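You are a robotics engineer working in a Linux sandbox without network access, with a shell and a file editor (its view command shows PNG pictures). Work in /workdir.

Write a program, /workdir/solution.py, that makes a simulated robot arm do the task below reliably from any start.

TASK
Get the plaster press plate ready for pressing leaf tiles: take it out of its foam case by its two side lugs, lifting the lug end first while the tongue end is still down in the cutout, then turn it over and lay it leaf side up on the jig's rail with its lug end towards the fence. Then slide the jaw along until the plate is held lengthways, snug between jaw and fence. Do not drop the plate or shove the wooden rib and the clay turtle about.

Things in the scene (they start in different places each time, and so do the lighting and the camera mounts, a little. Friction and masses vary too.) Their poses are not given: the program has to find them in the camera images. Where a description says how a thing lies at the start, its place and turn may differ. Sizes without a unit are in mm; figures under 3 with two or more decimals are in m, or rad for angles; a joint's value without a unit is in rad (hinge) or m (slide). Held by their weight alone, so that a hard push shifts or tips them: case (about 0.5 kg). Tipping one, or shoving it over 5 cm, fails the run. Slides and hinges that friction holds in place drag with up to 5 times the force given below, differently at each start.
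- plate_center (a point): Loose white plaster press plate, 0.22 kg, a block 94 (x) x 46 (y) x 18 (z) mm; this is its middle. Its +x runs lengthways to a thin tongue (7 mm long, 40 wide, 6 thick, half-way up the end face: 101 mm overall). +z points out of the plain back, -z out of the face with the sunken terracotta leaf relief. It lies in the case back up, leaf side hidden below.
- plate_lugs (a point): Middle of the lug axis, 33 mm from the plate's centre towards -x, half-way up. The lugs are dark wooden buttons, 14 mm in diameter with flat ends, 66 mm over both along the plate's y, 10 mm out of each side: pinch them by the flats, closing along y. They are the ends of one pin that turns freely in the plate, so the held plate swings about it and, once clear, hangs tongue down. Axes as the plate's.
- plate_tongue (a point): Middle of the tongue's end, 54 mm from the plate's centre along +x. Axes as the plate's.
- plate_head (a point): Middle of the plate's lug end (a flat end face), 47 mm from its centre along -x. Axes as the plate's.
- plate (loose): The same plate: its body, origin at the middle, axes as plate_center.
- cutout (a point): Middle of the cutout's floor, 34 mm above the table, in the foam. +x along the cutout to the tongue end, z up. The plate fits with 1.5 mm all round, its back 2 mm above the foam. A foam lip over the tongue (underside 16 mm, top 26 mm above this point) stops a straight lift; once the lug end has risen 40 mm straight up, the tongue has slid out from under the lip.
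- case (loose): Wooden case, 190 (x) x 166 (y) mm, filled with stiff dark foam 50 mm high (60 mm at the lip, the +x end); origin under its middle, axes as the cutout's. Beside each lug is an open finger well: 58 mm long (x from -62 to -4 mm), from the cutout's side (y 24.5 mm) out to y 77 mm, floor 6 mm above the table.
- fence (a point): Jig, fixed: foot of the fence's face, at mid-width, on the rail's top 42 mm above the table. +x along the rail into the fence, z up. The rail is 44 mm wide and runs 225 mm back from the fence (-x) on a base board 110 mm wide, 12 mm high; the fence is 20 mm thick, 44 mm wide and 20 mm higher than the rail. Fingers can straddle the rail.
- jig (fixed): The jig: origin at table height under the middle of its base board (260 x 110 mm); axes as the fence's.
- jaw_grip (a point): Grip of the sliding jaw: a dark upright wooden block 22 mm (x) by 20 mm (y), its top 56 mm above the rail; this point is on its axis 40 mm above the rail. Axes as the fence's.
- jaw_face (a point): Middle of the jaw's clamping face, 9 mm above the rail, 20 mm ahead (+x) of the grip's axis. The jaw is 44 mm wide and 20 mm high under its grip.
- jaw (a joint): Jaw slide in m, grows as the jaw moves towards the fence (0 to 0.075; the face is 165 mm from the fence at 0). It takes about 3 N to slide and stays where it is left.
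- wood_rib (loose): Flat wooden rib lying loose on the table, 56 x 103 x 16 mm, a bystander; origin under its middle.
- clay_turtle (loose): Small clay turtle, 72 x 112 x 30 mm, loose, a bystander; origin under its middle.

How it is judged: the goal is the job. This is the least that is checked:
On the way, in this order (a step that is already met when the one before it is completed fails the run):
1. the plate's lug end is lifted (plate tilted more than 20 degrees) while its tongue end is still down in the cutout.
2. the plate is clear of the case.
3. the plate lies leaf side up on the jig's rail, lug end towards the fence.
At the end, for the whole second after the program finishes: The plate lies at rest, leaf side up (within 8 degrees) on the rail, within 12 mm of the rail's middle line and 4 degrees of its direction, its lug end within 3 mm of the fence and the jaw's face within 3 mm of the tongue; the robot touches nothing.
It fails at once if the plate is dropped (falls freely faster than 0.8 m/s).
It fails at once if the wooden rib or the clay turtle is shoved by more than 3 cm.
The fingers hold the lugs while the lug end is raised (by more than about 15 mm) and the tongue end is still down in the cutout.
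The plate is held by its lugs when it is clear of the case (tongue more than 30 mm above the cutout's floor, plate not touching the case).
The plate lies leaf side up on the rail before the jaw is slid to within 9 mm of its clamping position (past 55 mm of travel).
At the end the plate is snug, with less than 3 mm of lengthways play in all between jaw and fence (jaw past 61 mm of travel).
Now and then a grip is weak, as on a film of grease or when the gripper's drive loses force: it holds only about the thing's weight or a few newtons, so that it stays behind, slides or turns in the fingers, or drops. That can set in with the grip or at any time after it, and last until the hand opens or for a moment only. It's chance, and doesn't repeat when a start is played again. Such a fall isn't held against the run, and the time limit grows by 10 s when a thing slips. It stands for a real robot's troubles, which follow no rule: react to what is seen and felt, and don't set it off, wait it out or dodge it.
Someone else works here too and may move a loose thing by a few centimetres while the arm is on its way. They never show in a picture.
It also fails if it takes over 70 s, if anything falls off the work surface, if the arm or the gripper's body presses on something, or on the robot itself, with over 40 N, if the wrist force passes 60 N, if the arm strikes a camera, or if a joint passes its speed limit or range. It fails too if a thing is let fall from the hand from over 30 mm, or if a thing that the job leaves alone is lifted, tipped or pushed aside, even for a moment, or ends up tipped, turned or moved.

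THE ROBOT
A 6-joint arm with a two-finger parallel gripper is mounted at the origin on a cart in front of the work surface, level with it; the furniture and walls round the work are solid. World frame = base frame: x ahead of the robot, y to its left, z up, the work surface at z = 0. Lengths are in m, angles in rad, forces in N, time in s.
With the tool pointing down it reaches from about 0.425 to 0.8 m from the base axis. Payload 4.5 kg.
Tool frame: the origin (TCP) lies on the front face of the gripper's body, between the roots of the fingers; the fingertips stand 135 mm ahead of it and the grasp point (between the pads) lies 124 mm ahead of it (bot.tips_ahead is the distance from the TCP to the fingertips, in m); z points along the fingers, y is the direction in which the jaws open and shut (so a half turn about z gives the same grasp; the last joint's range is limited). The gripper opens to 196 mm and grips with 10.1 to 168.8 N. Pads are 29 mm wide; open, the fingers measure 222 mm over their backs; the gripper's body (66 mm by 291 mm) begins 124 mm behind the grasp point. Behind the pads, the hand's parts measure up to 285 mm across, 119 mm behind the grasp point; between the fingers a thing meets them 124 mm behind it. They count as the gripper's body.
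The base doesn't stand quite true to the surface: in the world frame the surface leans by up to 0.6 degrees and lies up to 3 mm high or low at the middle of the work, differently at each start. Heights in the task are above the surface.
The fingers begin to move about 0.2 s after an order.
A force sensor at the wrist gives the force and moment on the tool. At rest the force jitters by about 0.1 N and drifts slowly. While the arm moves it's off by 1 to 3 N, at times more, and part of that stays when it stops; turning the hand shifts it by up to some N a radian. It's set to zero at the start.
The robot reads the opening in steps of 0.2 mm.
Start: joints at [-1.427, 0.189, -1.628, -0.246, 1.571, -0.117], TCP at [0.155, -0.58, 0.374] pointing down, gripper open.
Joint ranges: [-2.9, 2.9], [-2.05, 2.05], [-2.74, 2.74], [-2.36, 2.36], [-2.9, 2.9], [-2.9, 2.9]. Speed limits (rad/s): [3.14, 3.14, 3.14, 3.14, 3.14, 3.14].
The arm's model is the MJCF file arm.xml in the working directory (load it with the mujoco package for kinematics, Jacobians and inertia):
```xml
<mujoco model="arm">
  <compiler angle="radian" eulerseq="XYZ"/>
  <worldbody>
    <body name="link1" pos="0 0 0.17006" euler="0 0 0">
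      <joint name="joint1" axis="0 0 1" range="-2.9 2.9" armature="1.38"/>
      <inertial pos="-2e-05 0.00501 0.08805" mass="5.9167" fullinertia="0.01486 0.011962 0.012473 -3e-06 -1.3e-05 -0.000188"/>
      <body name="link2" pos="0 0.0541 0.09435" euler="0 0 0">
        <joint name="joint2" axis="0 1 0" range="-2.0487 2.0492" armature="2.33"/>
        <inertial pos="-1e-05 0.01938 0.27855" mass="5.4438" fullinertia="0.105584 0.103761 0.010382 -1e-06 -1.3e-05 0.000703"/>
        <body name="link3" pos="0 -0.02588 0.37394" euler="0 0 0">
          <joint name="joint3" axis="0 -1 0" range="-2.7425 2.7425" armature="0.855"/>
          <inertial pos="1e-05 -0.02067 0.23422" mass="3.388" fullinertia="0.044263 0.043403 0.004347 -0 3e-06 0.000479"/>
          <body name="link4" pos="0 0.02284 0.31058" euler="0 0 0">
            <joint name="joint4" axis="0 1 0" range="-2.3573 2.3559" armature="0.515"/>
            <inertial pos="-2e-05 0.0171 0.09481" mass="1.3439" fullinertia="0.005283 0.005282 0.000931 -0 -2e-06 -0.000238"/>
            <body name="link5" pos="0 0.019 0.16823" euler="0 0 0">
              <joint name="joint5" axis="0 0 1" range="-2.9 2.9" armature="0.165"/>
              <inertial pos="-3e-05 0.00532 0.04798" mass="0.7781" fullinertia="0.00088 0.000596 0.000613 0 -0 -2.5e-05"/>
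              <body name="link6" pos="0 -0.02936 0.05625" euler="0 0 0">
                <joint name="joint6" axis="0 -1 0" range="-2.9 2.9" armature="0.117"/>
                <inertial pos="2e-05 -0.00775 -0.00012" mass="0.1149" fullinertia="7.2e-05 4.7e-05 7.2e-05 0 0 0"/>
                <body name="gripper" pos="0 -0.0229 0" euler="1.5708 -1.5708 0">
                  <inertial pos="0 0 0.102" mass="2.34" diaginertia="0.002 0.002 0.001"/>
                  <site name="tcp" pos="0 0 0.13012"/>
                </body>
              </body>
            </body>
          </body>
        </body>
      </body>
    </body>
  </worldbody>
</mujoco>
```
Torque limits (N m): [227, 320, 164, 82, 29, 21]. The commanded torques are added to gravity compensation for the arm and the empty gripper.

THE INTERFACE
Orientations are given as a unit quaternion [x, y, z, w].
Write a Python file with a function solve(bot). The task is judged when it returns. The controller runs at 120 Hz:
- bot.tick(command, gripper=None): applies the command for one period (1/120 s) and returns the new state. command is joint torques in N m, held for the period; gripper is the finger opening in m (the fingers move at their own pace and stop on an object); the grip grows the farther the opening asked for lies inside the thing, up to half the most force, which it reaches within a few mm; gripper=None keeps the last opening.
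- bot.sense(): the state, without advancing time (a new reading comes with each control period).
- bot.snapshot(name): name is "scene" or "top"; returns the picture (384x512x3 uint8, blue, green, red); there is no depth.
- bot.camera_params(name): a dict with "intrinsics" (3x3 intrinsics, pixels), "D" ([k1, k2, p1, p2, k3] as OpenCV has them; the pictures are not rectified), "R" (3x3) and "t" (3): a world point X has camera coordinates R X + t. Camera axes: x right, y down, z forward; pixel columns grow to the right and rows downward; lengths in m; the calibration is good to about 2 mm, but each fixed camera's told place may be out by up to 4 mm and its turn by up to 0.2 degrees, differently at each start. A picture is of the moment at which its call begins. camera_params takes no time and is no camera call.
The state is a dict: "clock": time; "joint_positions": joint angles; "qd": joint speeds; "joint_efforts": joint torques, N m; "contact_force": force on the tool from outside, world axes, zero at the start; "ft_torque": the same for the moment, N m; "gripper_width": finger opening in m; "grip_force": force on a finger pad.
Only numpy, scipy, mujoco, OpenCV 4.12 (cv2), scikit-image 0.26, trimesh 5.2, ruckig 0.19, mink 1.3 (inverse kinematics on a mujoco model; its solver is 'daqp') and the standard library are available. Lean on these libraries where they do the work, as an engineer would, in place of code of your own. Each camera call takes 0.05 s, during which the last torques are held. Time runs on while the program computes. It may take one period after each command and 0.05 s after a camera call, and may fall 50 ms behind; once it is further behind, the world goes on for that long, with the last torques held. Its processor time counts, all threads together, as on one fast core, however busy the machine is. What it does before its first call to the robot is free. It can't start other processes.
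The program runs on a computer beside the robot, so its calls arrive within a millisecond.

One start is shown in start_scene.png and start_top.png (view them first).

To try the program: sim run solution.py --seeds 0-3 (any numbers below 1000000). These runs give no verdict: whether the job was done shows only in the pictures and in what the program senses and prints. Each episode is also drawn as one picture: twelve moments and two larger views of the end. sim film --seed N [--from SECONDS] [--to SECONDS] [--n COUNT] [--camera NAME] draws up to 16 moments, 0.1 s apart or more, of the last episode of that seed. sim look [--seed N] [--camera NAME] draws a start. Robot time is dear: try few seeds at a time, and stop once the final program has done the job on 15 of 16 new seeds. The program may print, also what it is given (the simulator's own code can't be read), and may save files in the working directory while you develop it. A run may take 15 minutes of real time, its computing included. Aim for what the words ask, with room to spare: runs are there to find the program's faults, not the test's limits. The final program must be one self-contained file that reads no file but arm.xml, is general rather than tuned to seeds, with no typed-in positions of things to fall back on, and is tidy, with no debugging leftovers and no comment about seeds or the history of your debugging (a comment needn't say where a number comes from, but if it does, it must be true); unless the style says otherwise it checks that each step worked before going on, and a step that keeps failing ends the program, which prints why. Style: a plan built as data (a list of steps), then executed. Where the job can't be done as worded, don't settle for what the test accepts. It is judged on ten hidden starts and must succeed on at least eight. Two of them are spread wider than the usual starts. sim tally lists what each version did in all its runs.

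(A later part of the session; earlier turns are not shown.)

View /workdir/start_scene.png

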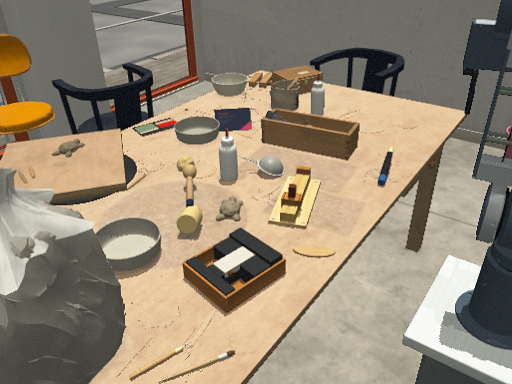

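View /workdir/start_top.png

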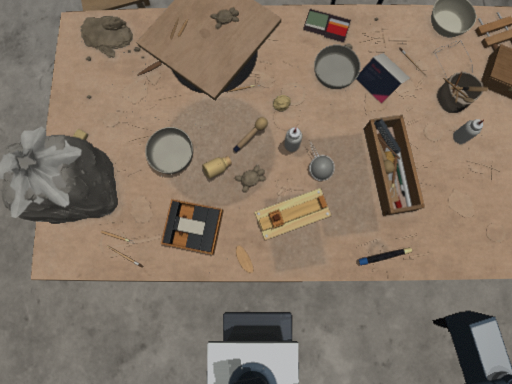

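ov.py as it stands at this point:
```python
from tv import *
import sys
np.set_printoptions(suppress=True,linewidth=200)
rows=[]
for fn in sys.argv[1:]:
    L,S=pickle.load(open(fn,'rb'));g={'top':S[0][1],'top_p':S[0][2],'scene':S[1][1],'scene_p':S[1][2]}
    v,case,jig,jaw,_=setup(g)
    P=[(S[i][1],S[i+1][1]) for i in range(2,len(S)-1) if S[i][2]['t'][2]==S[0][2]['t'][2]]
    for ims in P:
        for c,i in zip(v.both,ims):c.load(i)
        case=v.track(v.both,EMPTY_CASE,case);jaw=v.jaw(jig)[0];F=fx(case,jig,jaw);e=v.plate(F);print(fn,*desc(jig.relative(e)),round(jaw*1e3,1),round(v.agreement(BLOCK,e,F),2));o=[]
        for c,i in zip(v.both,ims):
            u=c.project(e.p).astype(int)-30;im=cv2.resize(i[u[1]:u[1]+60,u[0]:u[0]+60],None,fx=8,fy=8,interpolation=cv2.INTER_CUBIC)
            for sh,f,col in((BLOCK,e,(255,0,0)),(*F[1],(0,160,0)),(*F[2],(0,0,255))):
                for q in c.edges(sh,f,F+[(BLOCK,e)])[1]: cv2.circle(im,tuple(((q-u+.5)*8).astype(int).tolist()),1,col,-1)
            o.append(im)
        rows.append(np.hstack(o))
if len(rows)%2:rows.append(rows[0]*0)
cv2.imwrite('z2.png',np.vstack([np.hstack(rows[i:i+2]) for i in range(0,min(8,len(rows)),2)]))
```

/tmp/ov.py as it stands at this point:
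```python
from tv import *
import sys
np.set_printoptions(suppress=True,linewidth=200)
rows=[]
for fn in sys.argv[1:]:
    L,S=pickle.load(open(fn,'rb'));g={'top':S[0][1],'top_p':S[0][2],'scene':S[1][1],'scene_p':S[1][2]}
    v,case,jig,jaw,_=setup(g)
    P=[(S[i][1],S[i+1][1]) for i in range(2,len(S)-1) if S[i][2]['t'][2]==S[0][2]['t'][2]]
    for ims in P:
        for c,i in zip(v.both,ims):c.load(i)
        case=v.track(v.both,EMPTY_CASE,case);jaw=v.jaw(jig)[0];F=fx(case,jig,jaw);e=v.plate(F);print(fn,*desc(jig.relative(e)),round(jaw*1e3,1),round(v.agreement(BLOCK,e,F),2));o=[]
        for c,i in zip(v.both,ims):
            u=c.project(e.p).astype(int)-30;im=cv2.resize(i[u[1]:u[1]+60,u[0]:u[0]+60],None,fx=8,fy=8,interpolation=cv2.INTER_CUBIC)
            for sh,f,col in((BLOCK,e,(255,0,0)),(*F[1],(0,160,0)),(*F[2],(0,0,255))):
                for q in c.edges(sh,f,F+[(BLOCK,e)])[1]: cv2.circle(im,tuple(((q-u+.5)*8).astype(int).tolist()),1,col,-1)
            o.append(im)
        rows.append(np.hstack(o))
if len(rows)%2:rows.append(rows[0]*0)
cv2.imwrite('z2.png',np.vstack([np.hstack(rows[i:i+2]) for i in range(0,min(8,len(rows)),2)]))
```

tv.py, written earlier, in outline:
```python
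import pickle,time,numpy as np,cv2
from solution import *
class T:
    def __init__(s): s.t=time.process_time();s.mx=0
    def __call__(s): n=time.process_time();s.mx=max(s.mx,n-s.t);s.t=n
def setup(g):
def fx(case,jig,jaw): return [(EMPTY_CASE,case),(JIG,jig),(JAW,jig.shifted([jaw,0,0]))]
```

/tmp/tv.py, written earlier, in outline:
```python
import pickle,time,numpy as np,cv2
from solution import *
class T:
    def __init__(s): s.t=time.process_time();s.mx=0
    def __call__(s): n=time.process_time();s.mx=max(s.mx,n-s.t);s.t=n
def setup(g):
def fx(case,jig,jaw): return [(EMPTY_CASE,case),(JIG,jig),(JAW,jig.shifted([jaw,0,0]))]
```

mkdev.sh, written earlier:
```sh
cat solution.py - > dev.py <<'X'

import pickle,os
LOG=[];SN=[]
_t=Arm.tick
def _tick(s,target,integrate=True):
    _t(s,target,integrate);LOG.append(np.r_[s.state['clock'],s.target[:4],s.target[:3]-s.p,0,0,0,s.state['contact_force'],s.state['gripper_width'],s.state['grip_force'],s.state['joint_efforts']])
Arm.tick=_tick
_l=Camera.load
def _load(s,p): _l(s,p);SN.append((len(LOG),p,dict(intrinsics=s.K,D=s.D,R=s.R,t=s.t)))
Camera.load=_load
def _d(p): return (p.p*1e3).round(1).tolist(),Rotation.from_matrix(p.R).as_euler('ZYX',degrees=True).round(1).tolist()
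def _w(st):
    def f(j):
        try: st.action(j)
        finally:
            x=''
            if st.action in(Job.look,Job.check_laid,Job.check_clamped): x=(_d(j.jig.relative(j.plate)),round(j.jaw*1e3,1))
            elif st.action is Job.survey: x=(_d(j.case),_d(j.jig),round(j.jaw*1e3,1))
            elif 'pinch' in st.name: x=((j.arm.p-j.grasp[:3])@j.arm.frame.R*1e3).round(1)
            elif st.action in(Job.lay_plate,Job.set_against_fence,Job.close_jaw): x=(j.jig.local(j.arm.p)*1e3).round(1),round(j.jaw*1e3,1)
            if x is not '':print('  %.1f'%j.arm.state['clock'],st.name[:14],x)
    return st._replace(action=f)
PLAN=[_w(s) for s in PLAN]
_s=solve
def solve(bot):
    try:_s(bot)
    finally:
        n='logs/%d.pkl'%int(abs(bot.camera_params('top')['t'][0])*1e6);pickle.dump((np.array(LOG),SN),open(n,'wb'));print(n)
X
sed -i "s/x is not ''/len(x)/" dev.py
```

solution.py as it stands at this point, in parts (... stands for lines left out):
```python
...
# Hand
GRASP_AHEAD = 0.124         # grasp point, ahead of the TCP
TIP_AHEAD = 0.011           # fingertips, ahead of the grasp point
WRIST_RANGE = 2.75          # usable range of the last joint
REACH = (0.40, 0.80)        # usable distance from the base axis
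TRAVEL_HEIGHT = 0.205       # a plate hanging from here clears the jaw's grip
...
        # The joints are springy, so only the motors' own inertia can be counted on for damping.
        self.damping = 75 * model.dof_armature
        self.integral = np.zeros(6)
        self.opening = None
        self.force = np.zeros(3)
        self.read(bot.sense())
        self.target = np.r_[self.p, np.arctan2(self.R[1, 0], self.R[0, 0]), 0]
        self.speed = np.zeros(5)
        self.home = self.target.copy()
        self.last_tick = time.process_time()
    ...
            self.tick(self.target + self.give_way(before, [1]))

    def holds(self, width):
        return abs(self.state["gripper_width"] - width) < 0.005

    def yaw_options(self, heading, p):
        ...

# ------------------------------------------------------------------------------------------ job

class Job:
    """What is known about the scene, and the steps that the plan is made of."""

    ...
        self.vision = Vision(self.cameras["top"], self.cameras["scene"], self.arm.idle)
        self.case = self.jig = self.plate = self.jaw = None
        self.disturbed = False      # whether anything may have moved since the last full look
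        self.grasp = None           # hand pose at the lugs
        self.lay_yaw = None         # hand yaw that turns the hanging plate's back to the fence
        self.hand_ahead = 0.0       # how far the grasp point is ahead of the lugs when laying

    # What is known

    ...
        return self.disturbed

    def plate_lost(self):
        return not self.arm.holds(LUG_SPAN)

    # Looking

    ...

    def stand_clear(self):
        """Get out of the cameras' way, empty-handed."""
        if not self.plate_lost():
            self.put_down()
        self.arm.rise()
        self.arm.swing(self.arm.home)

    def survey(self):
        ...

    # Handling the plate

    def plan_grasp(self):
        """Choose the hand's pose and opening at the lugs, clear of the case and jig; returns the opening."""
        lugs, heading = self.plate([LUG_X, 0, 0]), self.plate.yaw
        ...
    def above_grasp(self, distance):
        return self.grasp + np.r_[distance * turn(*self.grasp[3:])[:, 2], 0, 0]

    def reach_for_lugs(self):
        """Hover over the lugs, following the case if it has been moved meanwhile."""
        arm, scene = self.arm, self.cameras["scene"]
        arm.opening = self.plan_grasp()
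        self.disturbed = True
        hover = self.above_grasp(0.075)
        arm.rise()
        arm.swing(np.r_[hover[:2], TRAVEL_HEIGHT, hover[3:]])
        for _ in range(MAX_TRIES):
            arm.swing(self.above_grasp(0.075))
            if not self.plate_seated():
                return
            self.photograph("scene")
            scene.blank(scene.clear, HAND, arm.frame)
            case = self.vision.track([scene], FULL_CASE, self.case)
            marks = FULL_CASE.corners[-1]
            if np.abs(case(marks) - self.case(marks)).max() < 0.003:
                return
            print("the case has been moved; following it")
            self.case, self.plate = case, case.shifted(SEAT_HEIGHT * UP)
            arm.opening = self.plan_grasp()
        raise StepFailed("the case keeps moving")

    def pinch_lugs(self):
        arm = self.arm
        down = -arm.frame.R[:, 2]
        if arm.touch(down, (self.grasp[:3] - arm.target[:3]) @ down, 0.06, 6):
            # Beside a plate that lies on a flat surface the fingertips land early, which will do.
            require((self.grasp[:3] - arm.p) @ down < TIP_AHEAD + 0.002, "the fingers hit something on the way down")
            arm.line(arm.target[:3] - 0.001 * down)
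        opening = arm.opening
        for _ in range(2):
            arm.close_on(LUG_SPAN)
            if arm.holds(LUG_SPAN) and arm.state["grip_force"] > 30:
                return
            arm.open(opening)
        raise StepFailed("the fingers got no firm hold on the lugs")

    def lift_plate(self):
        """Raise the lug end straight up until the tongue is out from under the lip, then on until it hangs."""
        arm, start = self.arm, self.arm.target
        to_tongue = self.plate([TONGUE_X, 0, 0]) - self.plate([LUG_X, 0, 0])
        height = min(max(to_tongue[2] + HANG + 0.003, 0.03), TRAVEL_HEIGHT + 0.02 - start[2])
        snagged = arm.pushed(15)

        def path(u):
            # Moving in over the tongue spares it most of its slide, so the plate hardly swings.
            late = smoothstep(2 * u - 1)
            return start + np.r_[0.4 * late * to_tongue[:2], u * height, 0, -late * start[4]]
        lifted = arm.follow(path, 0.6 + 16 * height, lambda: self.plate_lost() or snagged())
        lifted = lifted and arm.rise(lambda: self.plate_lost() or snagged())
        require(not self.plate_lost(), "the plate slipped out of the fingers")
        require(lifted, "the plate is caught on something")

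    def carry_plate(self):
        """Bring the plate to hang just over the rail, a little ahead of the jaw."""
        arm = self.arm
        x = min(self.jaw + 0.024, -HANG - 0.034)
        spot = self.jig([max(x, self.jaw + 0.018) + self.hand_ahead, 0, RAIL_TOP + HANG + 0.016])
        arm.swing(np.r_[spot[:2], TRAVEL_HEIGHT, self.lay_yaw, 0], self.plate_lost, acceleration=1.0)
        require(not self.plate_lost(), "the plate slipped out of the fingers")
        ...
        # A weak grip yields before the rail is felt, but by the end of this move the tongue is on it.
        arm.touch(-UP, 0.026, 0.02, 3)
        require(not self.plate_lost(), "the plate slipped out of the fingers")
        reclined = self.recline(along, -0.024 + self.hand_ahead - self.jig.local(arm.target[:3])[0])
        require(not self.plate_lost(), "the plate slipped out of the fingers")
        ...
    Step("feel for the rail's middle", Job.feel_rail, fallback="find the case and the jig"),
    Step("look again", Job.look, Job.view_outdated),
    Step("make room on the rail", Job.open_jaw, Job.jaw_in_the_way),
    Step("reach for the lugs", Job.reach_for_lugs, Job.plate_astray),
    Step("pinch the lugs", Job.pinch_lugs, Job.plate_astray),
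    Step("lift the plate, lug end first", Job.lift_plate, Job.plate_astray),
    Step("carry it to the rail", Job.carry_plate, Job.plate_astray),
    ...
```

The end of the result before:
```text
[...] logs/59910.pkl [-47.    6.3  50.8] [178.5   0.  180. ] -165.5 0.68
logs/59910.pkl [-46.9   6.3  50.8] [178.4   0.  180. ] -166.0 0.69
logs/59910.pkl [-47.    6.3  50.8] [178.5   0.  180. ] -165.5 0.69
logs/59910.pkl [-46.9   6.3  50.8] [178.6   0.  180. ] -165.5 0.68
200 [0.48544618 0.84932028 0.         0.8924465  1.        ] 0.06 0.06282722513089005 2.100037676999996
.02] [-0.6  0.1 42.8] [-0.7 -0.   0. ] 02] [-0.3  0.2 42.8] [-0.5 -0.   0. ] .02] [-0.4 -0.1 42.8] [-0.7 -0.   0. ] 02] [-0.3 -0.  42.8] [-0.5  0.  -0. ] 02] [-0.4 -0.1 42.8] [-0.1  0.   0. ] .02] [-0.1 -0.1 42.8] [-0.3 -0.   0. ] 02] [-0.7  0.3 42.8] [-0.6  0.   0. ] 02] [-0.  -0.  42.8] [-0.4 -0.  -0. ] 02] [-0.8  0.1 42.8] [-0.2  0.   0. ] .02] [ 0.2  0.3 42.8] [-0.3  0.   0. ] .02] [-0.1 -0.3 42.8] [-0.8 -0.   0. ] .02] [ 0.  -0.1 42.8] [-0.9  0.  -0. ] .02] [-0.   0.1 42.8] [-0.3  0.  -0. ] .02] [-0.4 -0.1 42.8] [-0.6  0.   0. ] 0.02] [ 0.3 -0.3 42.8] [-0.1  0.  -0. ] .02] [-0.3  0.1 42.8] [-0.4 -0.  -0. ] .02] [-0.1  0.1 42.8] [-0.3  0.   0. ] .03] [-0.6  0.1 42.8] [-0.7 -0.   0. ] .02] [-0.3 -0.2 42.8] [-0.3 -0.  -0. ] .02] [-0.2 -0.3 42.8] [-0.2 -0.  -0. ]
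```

```bash
cd /workdir; python - <<'E'
s=open('solution.py').read()
s=s.replace('''        return abs(self.state["gripper_width"] - width) < 0.005''','''        return self.opening < width and abs(self.state["gripper_width"] - width) < 0.005''')
s=s.replace('''        self.opening = None
        self.force = np.zeros(3)
        self.read(bot.sense())
''','''        self.force = np.zeros(3)
        self.read(bot.sense())
        self.opening = self.state["gripper_width"]
''')
open('solution.py','w').write(s)
E
sh mkdev.sh; cat > mkslip.sh <<'E'
# $1 step action, $2 delay
cat dev.py - > slip.py <<X
T0=[None]
def _w2(st):
    def f(j):
        if T0[0] is None and st.name.startswith("$1"): T0[0]=j.arm.state['clock']+$2
        st.action(j)
    return st._replace(action=f)
PLAN=[_w2(s) for s in PLAN]
_t2=Arm.tick
def _tick2(s,target,integrate=True):
    o=s.opening
    if T0[0] and T0[0]<s.state['clock']<T0[0]+.3: s.opening=.069
    _t2(s,target,integrate);s.opening=o
Arm.tick=_tick2
X
E
sh mkslip.sh lift 1.0; sim run slip.py --seeds 11;  sh mkslip.sh carry 0.6; sim run slip.py --seeds 12
```

```text
seed 11: ran (48.97 s, 0.05 s of it while the program computed)
  peaks (forces smoothed over 0.04 s; joint_speed as a share of its limit): {'wrist_N': 22.59, 'joint_speed': 0.57}
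  printed:
      1.8 find the case  (([530.9, 140.0, -5.6], [-108.9, -0.0, 0.0]), ([540.3, -356.2, -3.0], [-89.4, 0.0, -0.0]), np.float64(-154.0))
      11.5 pinch the lugs [ 0.  -0.  -0.1]
    13.1 s: 'lift the plate, lug end first' failed: the plate slipped out of the fingers
      17.6 look again (([-503.5, -0.2, 50.2], [-19.9, 11.0, 0.6]), np.float64(-154.0))
      22.4 pinch the lugs [-0.1 -0.  -0.1]
      30.6 lay it on its  (array([-23.9,   0. ,  49.3]), np.float64(-154.0))
      32.4 set it against (array([-15.8,  -0.2,  46.9]), np.float64(-154.0))
      37.3 check how it l (([-47.0, 0.5, 50.8], [-179.5, 0.0, 180.0]), np.float64(-154.0))
      43.8 slide the jaw  (array([-113.9,   -2.1,   88.3]), np.float64(-102.9))
      47.7 check that it  (([-46.8, 0.4, 50.8], [-179.1, 0.0, 180.0]), np.float64(-100.5))
    47.7 s: the plate lies leaf side up, clamped between jaw and fence.
    logs/45134.pkl
seed 11 drawn, picture: /workdir/pics/film_33_11.png
1 run
seed 12: ran (38.02 s)
  peaks (forces smoothed over 0.04 s; joint_speed as a share of its limit): {'wrist_N': 35.57, 'joint_speed': 0.55}
  printed:
      2.0 find the case  (([610.9, 224.1, -1.6], [-103.0, -0.0, 0.0]), ([518.8, -318.6, 0.6], [-88.4, -0.0, 0.0]), np.float64(-164.0))
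      11.7 pinch the lugs [ 0.1  0.  -0.1]
    15.6 s: 'carry it to the rail' failed: the plate slipped out of the fingers
      18.7 look again (([-138.4, 97.9, 9.0], [-178.2, -0.0, -180.0]), np.float64(-164.0))
      22.0 pinch the lugs [ 0.4  0.4 19.2]
    22.0 s: 'pinch the lugs' failed: the fingers hit something on the way down
      26.1 look again (([-138.5, 97.9, 9.0], [-178.2, -0.0, -180.0]), np.float64(-164.0))
      29.4 pinch the lugs [ 0.4  0.4 19.2]
    29.4 s: 'pinch the lugs' failed: the fingers hit something on the way down
      33.4 look again (([-138.5, 97.9, 9.0], [-178.2, -0.0, -180.0]), np.float64(-164.0))
      36.7 pinch the lugs [ 0.3  0.4 19.1]
    36.7 s: 'pinch the lugs' failed: the fingers hit something on the way down
    Giving up: 'pinch the lugs' has failed 3 times.
    logs/60451.pkl
seed 12 drawn, picture: /workdir/pics/film_34_12.png
1 run
```

```bash
cd /workdir; python ov.py logs/60451.pkl; sim film --seed 12 --from 14.9 --to 22 --n 12
```

View /workdir/z2.png

```text
picture: /workdir/pics/part_0_12.png
Traceback (most recent call last):
  File "/workdir/ov.py", line 19, in <module>
    cv2.imwrite('z2.png',np.vstack([np.hstack(rows[i:i+2]) for i in range(0,min(8,len(rows)),2)]))
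                         ~~~~~~~~~^^^^^^^^^^^^^^^^^^^^^^^^^^^^^^^^^^^^^^^^^^^^^^^^^^^^^^^^^^^^^^^
ValueError: need at least one array to concatenate
```

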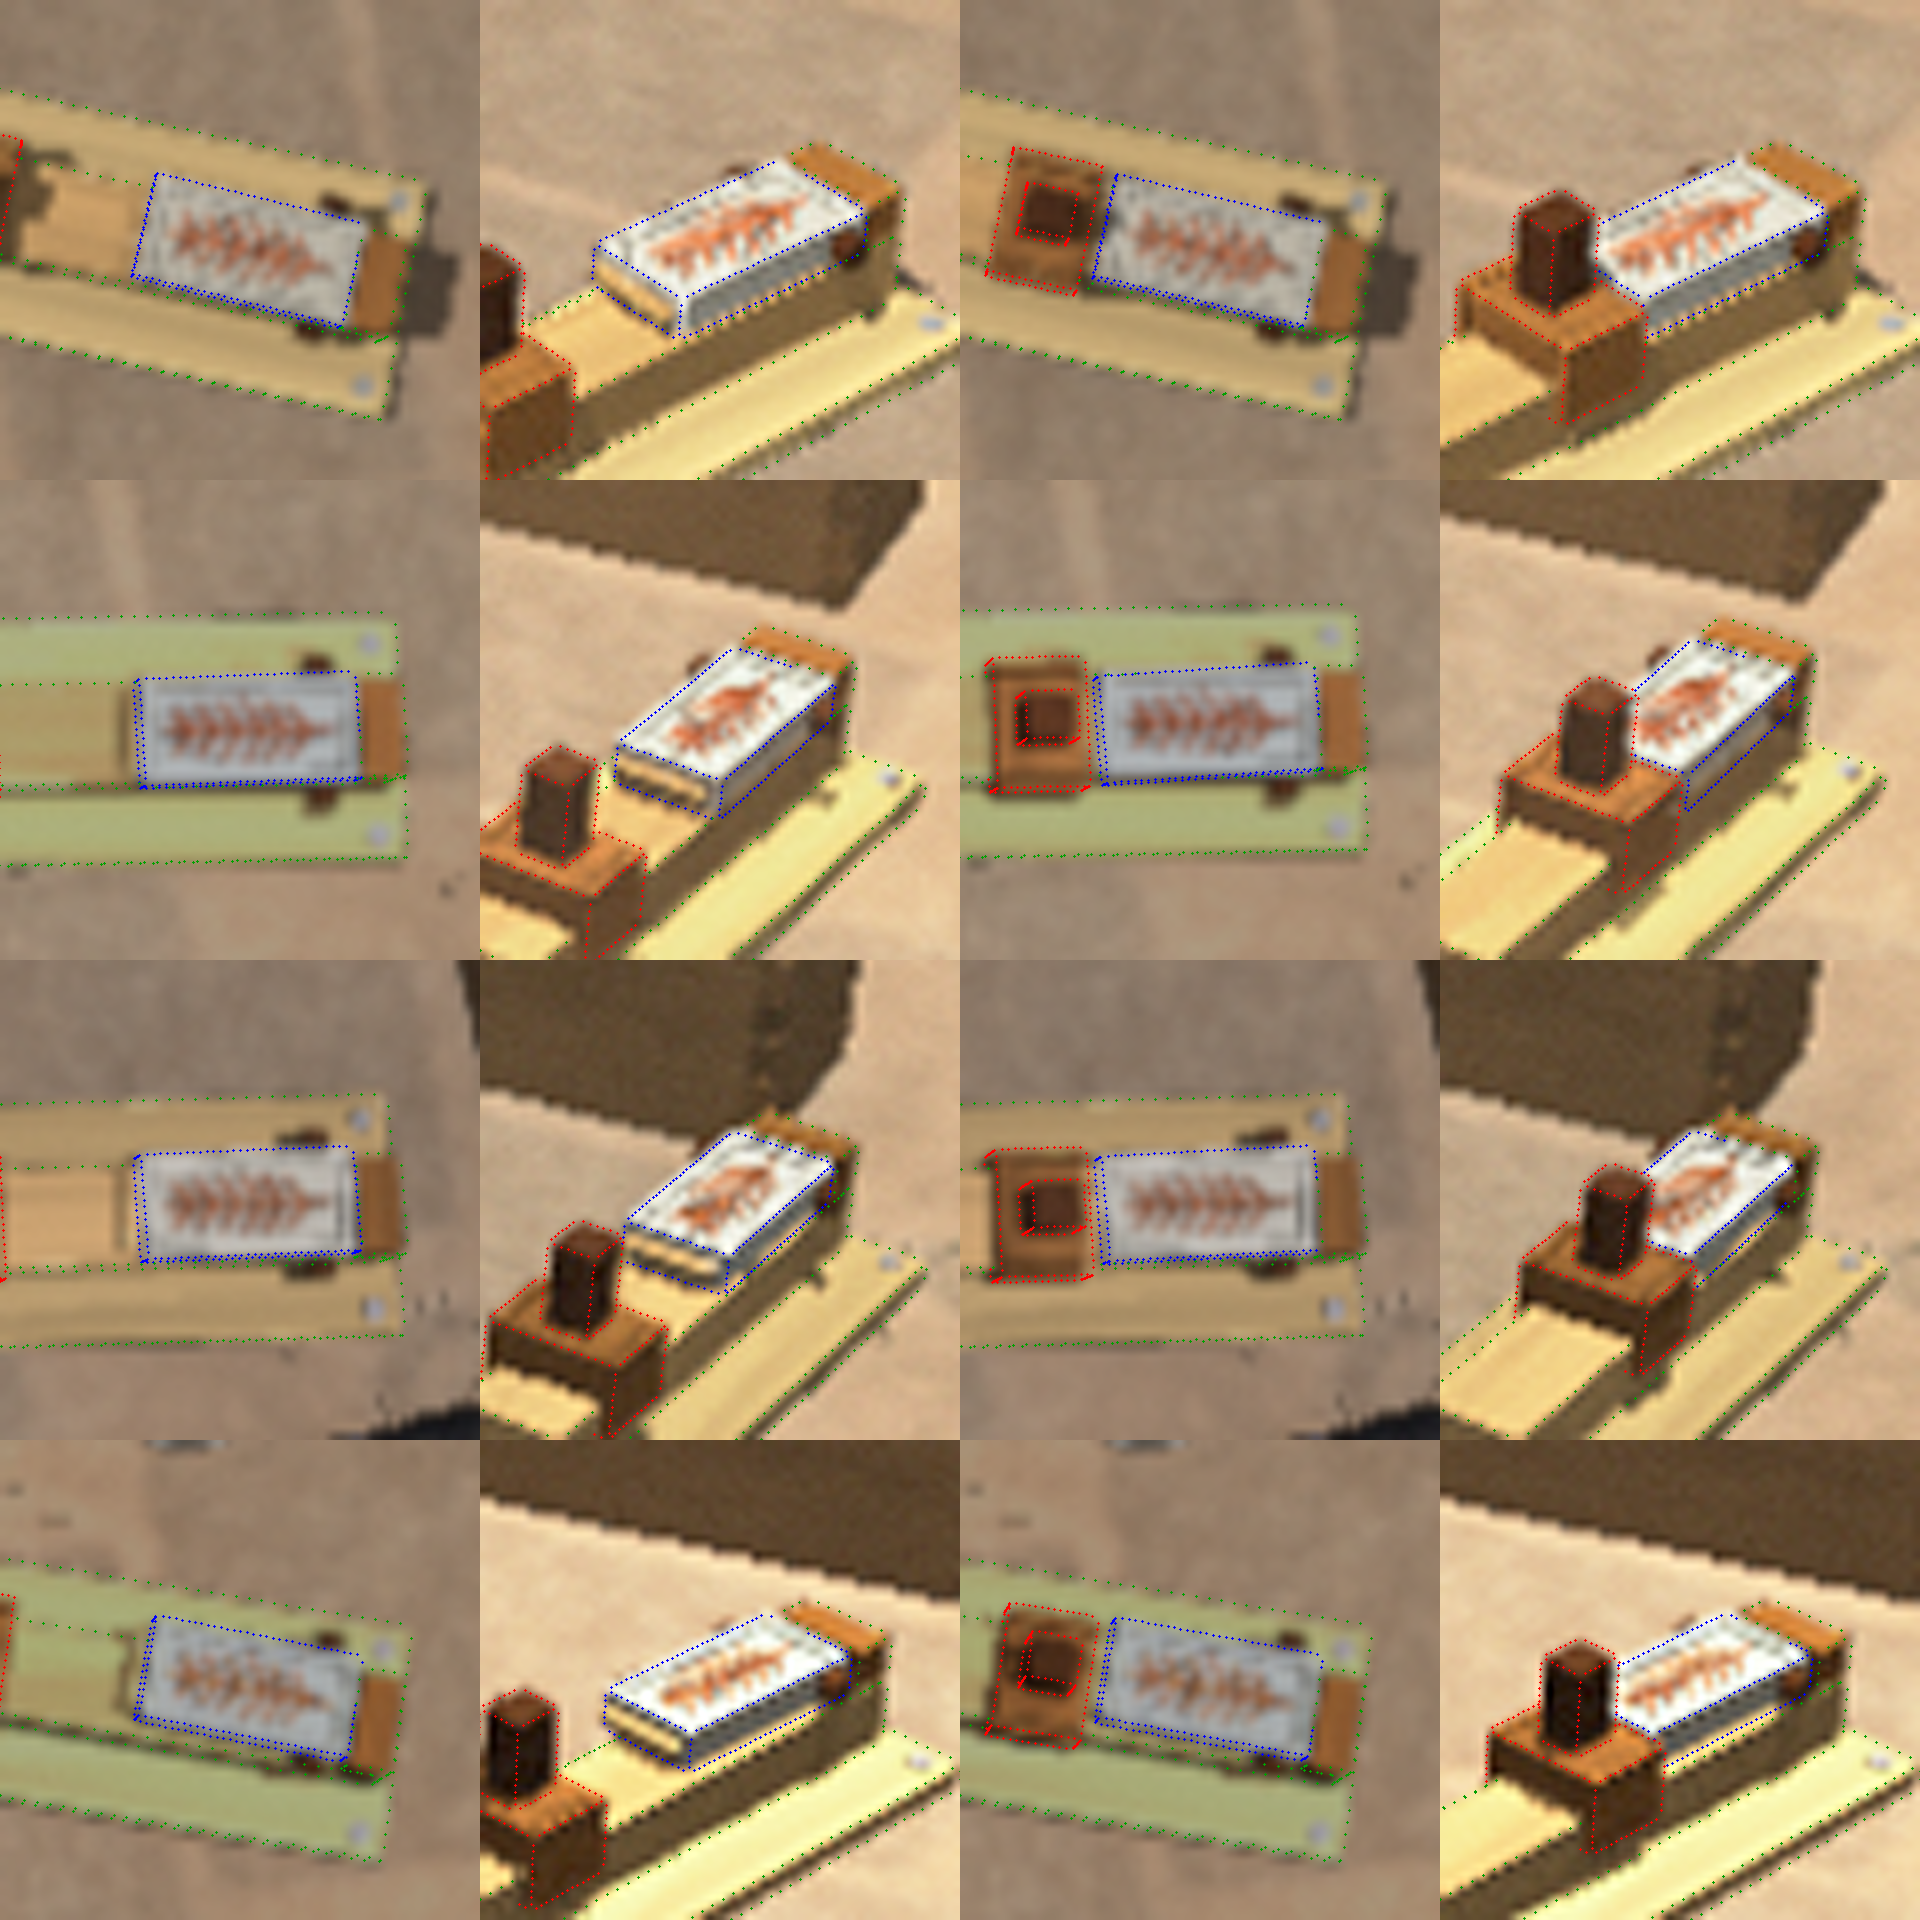

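```bash
cd /workdir; cat > blk.py <<'E'
from tv import *
import collections
D=pickle.load(open('drops.pkl','rb'))
SC={0:((.5294,.3015),-109.5,(.5643,-.1874),-110.2),4:((.5836,.2069),-106.8,(.550,-.331),-90.9),8:((.507,.276),-78.5,(.524,-.336),-99.6),14:((.492,.0855),-75.4,(.62,-.288),-107.1)}
def free(frame,F,width,aheads,depth=.005):
    for a in aheads:
        for op in (width+.03,width+.02,width+.012):
            ac=op/2+np.linspace(-.001,.014,3);P=frame(grid(a+np.linspace(-1,1,5)*.0155,np.r_[ac,-ac],(-depth,.005,.02,.045)))
            if P[:,2].min()>-.002 and not any(s.contains(f.local(P)).any() for s,f in F): return True
    return False
st=collections.defaultdict(collections.Counter)
for s,ph,p,R in D:
    c,cy,j,jy=SC[s];F=fx(Frame([*c,0],turn(np.radians(cy))),Frame([*j,0],turn(np.radians(jy))),-.16);pl=Frame(p,R)
    lean=np.arcsin(np.clip(R[2,1],-1,1));l=np.clip(lean,-.4,.4) if abs(lean)>.1 else 0
    if abs(lean)>.7:r='side'
    elif free(Frame(pl([LUG_X,0,0]),turn(pl.yaw,l)),F,.066,(0,-.004,.004,-.008,.008,-.012,.012)): r='ok'
    elif free(Frame(pl([LUG_X,0,0]),turn(pl.yaw,l)),F,.066,(0,-.004,.004,-.008,.008,-.012,.012),.001): r='shallow'
    elif any(free(Frame(pl([x,0,0]),turn(pl.yaw,l)),F,.046,(0,),-.001) for x in(-.008,0,.01,.02,.03)): r='body'
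    elif free(Frame(p,turn(pl.yaw+np.pi/2,0)),F,.101,(0,-.01,.01),0): r='length'
    else: r='stuck'
    st[ph][r]+=1
for k,v in st.items():print(k,v.most_common())
E
python blk.py
```

```text
lift [('ok', 120)]
up [('ok', 107), ('side', 7), ('length', 3), ('shallow', 2), ('body', 1)]
carry [('ok', 84), ('side', 16), ('length', 7), ('shallow', 7), ('body', 6)]
lower [('ok', 118), ('side', 1), ('length', 1)]
```

```bash
cd /workdir; python - <<'E'
s=open('solution.py').read()
def rep(a,b):
    global s
    assert a in s,a
    s=s.replace(a,b)
a=s.index("    def plan_grasp(");b=s.index("    def reach_for_lugs(")
s=s[:a]+'''    def fit_fingers(self, centre, heading, lean, width, offsets):
        """The way to straddle `width` at a point of the plate that keeps clearest of the case and jig."""
        frame = Frame(centre, turn(heading, np.clip(lean, -0.4, 0.4) if abs(lean) > 0.1 else 0.0))
        options = []
        for ahead, gap in product(offsets, (0.031, 0.020, 0.012)):
            hits = []
            for margin in (0.0, 0.003, 0.006):
                across = (width + gap) / 2 + np.linspace(-margin, FINGER[1] + margin, 3)
                fingers = frame(grid(ahead + np.linspace(-1, 1, 5) * (FINGER[0] / 2 + margin),
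                                     np.r_[across, -across], (-0.004, 0.005, 0.02, 0.045)))
                hits.append(any(s.contains(f.local(fingers)).any() for s, f in self.fixtures()))
            options.append(Pinch(0.1 * sum(hits) + 3 * abs(ahead) - gap, hits[0], ahead, width, width + gap,
                                 frame.shifted([ahead, 0, -0.004])))
            self.arm.idle()
        return min(options, key=lambda pinch: pinch.cost)

    def lug_pinch(self):
        return self.fit_fingers(self.plate([LUG_X, 0, 0]), self.plate.yaw, np.arcsin(self.plate.R[2, 1]),
                                LUG_SPAN, np.arange(-3, 4) * 0.004)

    def choose(self, pinch, final_heading):
        """Adopt a pinch, the way round that turns the wrist least to end at `final_heading` over the rail."""
        arm, frame = self.arm, pinch.frame
        require(abs(self.plate.R[2, 1]) < np.sin(np.radians(40)), "the plate lies on its side")
        require(REACH[0] < np.hypot(*frame.p[:2]) < REACH[1], "the plate is out of reach")
        options = []
        for half_turn in (0, np.pi):
            for (yaw, first), (lay_yaw, second) in product(
                    arm.yaw_options(frame.yaw + half_turn, frame.p),
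                    arm.yaw_options(final_heading + half_turn, self.jig([-0.07, 0, 0]))):
                cost = abs(first - arm.data.qpos[5]) + 2 * abs(second - first)
                options.append((cost, yaw, lay_yaw, np.cos(half_turn) * np.arcsin(frame.R[2, 1])))
        require(options, "the wrist can't turn far enough")
        _, yaw, self.lay_yaw, roll = min(options)
        self.pinch, self.grasp = pinch, np.r_[frame.p, yaw, roll]
        arm.opening = pinch.opening

    def hover(self):
        """Bring the open fingers to just short of the chosen pinch."""
        self.disturbed = True
        pose = self.grasp + np.r_[0.075 * self.pinch.frame.R[:, 2], 0, 0]
        if np.linalg.norm(pose[:2] - self.arm.target[:2]) > 0.08:
            self.arm.rise()
            self.arm.swing(np.r_[pose[:2], max(pose[2], TRAVEL_HEIGHT), pose[3:]])
        self.arm.swing(pose)

'''+s[b:]
a=s.index("    def reach_for_lugs(");b=s.index("    def lift_plate(")
s=s[:a]+'''    def reach_for_lugs(self):
        """Hover over the lugs, following the case if it has been moved meanwhile."""
        scene = self.cameras["scene"]
        for _ in range(MAX_TRIES):
            self.choose(self.lug_pinch(), self.jig.yaw)
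            self.hover()
            if not self.plate_seated():
                return
            self.photograph("scene")
            scene.blank(scene.clear, HAND, self.arm.frame)
            case = self.vision.track([scene], FULL_CASE, self.case)
            marks = FULL_CASE.corners[-1]
            if np.abs(case(marks) - self.case(marks)).max() < 0.003:
                return
            print("The case has been moved; following it.")
            self.case, self.plate = case, case.shifted(SEAT_HEIGHT * UP)
        raise StepFailed("the case keeps moving")

    def pinch_plate(self):
        arm, pinch = self.arm, self.pinch
        down = -pinch.frame.R[:, 2]
        if arm.touch(down, (self.grasp[:3] - arm.target[:3]) @ down, 0.06, 6):
            # Beside a plate that lies on a flat surface the fingertips land early, which will do.
            if (self.grasp[:3] - arm.p) @ down > TIP_AHEAD + 0.002:
                self.obstructed = self.plate.p
                raise StepFailed("the fingers hit something on the way down")
            arm.line(arm.target[:3] - 0.001 * down)
        for _ in range(2):
            arm.close_on(pinch.width)
            if not self.plate_lost() and arm.state["grip_force"] > 30:
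                return
            arm.open(pinch.opening)
        raise StepFailed("the fingers got no firm hold on the plate")

    def free_lugs(self):
        """Take a fallen plate by its block and move it to the rail, where its lugs can be reached."""
        arm, plate = self.arm, self.plate
        sense = np.sign(plate.R[2, 2])
        crossways = self.fit_fingers(plate.p, plate.yaw, np.arcsin(plate.R[2, 1]), 2 * BLOCK.hi[0, 1],
                                     sense * np.array([-0.006, 0, 0.01, 0.02]))
        lengthways = self.fit_fingers(plate([(HEAD_X + TONGUE_X) / 2, 0, 0]), plate.yaw + np.pi / 2,
                                      -sense * np.arcsin(plate.R[2, 0]), TONGUE_X - HEAD_X, (-0.008, 0, 0.008))
        pinch = min(crossways, lengthways, key=lambda option: option.cost)
        require(not pinch.blocked, "there is no room for the fingers round the plate")
        heading = self.jig.yaw + pinch.frame.yaw - plate.yaw
        self.choose(pinch, heading)
        self.hover()
        self.pinch_plate()
        spot = self.jig([self.jaw / 2, 0, RAIL_TOP + 0.045]) + pinch.ahead * turn(heading)[:, 0]
        arm.line(np.r_[arm.target[:2], 0.14], self.plate_lost)
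        arm.swing(np.r_[spot[:2], 0.14, self.lay_yaw, 0], self.plate_lost, acceleration=1.0)
        require(not self.plate_lost(), "the plate slipped out of the fingers")
        arm.line(spot)
        landed = arm.touch(-UP, 0.05, 0.03, 4)
        arm.open(pinch.width + 0.012)
        require(landed, "the rail was not felt under the plate")

'''+s[b:]
s=s.replace("self.hand_ahead +","self.pinch.ahead +").replace("+ self.hand_ahead","+ self.pinch.ahead")
rep('''        self.grasp = None           # hand pose at the lugs
        self.lay_yaw = None         # hand yaw that turns the hanging plate's back to the fence
        self.hand_ahead = 0.0       # how far the grasp point is ahead of the lugs when laying
''','''        self.pinch = None           # the chosen way to hold the plate,
        self.grasp = None           # the hand's pose for it,
        self.lay_yaw = None         # and the hand's yaw when it gets to the rail
        self.obstructed = None      # where the plate lay when the fingers could not get down beside it
''')
rep('''        return not self.arm.holds(LUG_SPAN)
''','''        return self.pinch is None or not self.arm.holds(self.pinch.width)

    def lugs_blocked(self):
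        if self.plate_seated() or not self.plate_astray():
            return False
        met_before = self.obstructed is not None and np.linalg.norm(self.plate.p - self.obstructed) < 0.005
        return met_before or self.lug_pinch().blocked
''')
rep('''        if not self.plate_lost():
            self.put_down()
''','''        if not self.plate_lost():
            self.put_down()
        self.pinch = None
''')
rep('''class Job:''','''# A way to hold the plate: `frame` is the grasp point's pose, `ahead` of the aimed-at point along its x.
Pinch = namedtuple("Pinch", "cost blocked ahead width opening frame")


class Job:''')
rep('''WRIST_RANGE =''','''FINGER = (0.029, 0.013)     # width and thickness
WRIST_RANGE =''')
rep('''    Step("reach for the lugs"''','''    Step("free the lugs of a fallen plate", Job.free_lugs, Job.lugs_blocked),
    Step("look at the result", Job.look, Job.view_outdated),
    Step("reach for the lugs"''')
rep("Job.pinch_lugs","Job.pinch_plate")
open('solution.py','w').write(s)
E
sh mkdev.sh; sh mkslip.sh carry 0.6; sim run slip.py --seeds 12; sh mkslip.sh carry 0.1; sim run slip.py --seeds 13;  sh mkslip.sh carry 1.7; sim run slip.py --seeds 14
```

```text
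seed 12: ran (68.82 s)
  peaks (forces smoothed over 0.04 s; joint_speed as a share of its limit): {'wrist_N': 27.44, 'joint_speed': 0.55}
  printed:
      1.9 find the case  (([610.9, 224.1, -1.6], [-103.0, -0.0, 0.0]), ([518.8, -318.6, 0.6], [-88.4, -0.0, 0.0]), np.float64(-164.0))
      11.6 pinch the lugs [ 0.1 -0.  -0.1]
    15.5 s: 'carry it to the rail' failed: the plate slipped out of the fingers
      18.5 look again (([-141.7, 96.2, 9.0], [176.3, -0.0, -180.0]), np.float64(-164.0))
    23.5 s: 'free the lugs of a fallen plate' failed: the plate slipped out of the fingers
      27.4 look again (([-144.7, 97.4, 9.0], [175.5, -0.0, -180.0]), np.float64(-164.0))
      39.6 look at the re (([-79.9, 0.2, 50.8], [-178.9, -0.0, -180.0]), np.float64(-164.0))
      44.0 pinch the lugs [ 0.1 -0.  -0. ]
      51.4 lay it on its  (array([-23.9,   0. ,  48.2]), np.float64(-164.0))
      53.3 set it against (array([-14.6,  -0.3,  46.3]), np.float64(-164.0))
      57.1 check how it l (([-46.8, 0.1, 50.8], [-179.9, -0.0, -180.0]), np.float64(-164.0))
      63.9 slide the jaw  (array([-116.5,   -1.8,   86.9]), np.float64(-102.2))
      67.5 check that it  (([-46.9, -0.0, 50.8], [-179.5, -0.0, -180.0]), np.float64(-101.5))
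    67.5 s: the plate lies leaf side up, clamped between jaw and fence.
    logs/60451.pkl
seed 12 drawn, picture: /workdir/pics/film_35_12.png
1 run
seed 13: stopped at 70.00 s: out of time (70.0 s, 0.05 s of it while the program computed)
  peaks (forces smoothed over 0.04 s; joint_speed as a share of its limit): {'wrist_N': 24.05, 'joint_speed': 0.57}
  printed:
      1.8 find the case  (([512.2, 248.4, -0.1], [-99.6, -0.0, -0.0]), ([626.2, -208.5, -0.9], [-77.4, -0.0, -0.0]), np.float64(-163.5))
      11.6 pinch the lugs [ 0.1  0.  -0.1]
    15.1 s: 'carry it to the rail' failed: the plate slipped out of the fingers
      18.2 look again (([-443.2, -37.7, 76.1], [105.1, 8.7, -169.2]), np.float64(-163.5))
      25.0 pinch the lugs [ 0.1 -0.2  6.5]
    25.0 s: 'pinch the lugs' failed: the fingers got no firm hold on the plate
      29.0 look again (([-446.5, -39.2, 75.4], [101.5, 8.2, -169.4]), np.float64(-163.5))
      35.8 pinch the lugs [ 0.1 -0.1  7.8]
    35.8 s: 'pinch the lugs' failed: the fingers got no firm hold on the plate
      40.0 look again (([-449.8, -39.7, 69.6], [96.6, -0.0, -180.0]), np.float64(-163.5))
      44.9 pinch the lugs [-0.3 -0.   8.7]
      53.3 lay it on its  (array([-23.7,   0.6,  59.2]), np.float64(-163.5))
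      55.0 set it against (array([-18.5,  -6.9,  52.5]), np.float64(-163.5))
      59.6 check how it l (([-47.6, -1.7, 50.8], [-179.3, -0.0, 180.0]), np.float64(-163.5))
      66.6 slide the jaw  (array([-111.7,   -2.1,   87.3]), np.float64(-100.8))
      70.0 check that it  (([-47.6, -1.7, 50.8], [-179.3, -0.0, 180.0]), np.float64(-101.5))
seed 13 drawn, picture: /workdir/pics/film_36_13.png
1 run
seed 14: ran (52.62 s, 0.05 s of it while the program computed)
  peaks (forces smoothed over 0.04 s; joint_speed as a share of its limit): {'wrist_N': 22.13, 'joint_speed': 0.56}
  printed:
      1.8 find the case  (([492.3, 84.8, -3.0], [-75.4, -0.0, 0.0]), ([619.7, -286.8, -2.5], [-107.2, 0.0, -0.0]), np.float64(-152.5))
      11.5 pinch the lugs [ 0.   0.  -0.1]
      17.2 lay it on its  (array([-106.1,    0.6,  145.1]), np.float64(-152.5))
    17.2 s: 'lay it on its back' failed: the plate jammed while being laid down
      22.3 look again (([-75.9, -4.0, 50.8], [174.5, -0.0, 180.0]), np.float64(-152.5))
      27.0 pinch the lugs [-0.   0.  -0.1]
      34.5 lay it on its  (array([-24. ,   0. ,  48.5]), np.float64(-152.5))
      36.3 set it against (array([-14.9,   0.2,  46.4]), np.float64(-152.5))
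      40.6 check how it l (([-47.5, 1.1, 50.8], [179.6, 0.0, 180.0]), np.float64(-152.5))
      47.3 slide the jaw  (array([-109.1,   -0.7,   86.1]), np.float64(-101.2))
      51.3 check that it  (([-47.3, 1.1, 50.8], [179.0, 0.0, 180.0]), np.float64(-101.0))
    51.3 s: the plate lies leaf side up, clamped between jaw and fence.
    logs/35011.pkl
seed 14 drawn, picture: /workdir/pics/film_37_14.png
1 run
```

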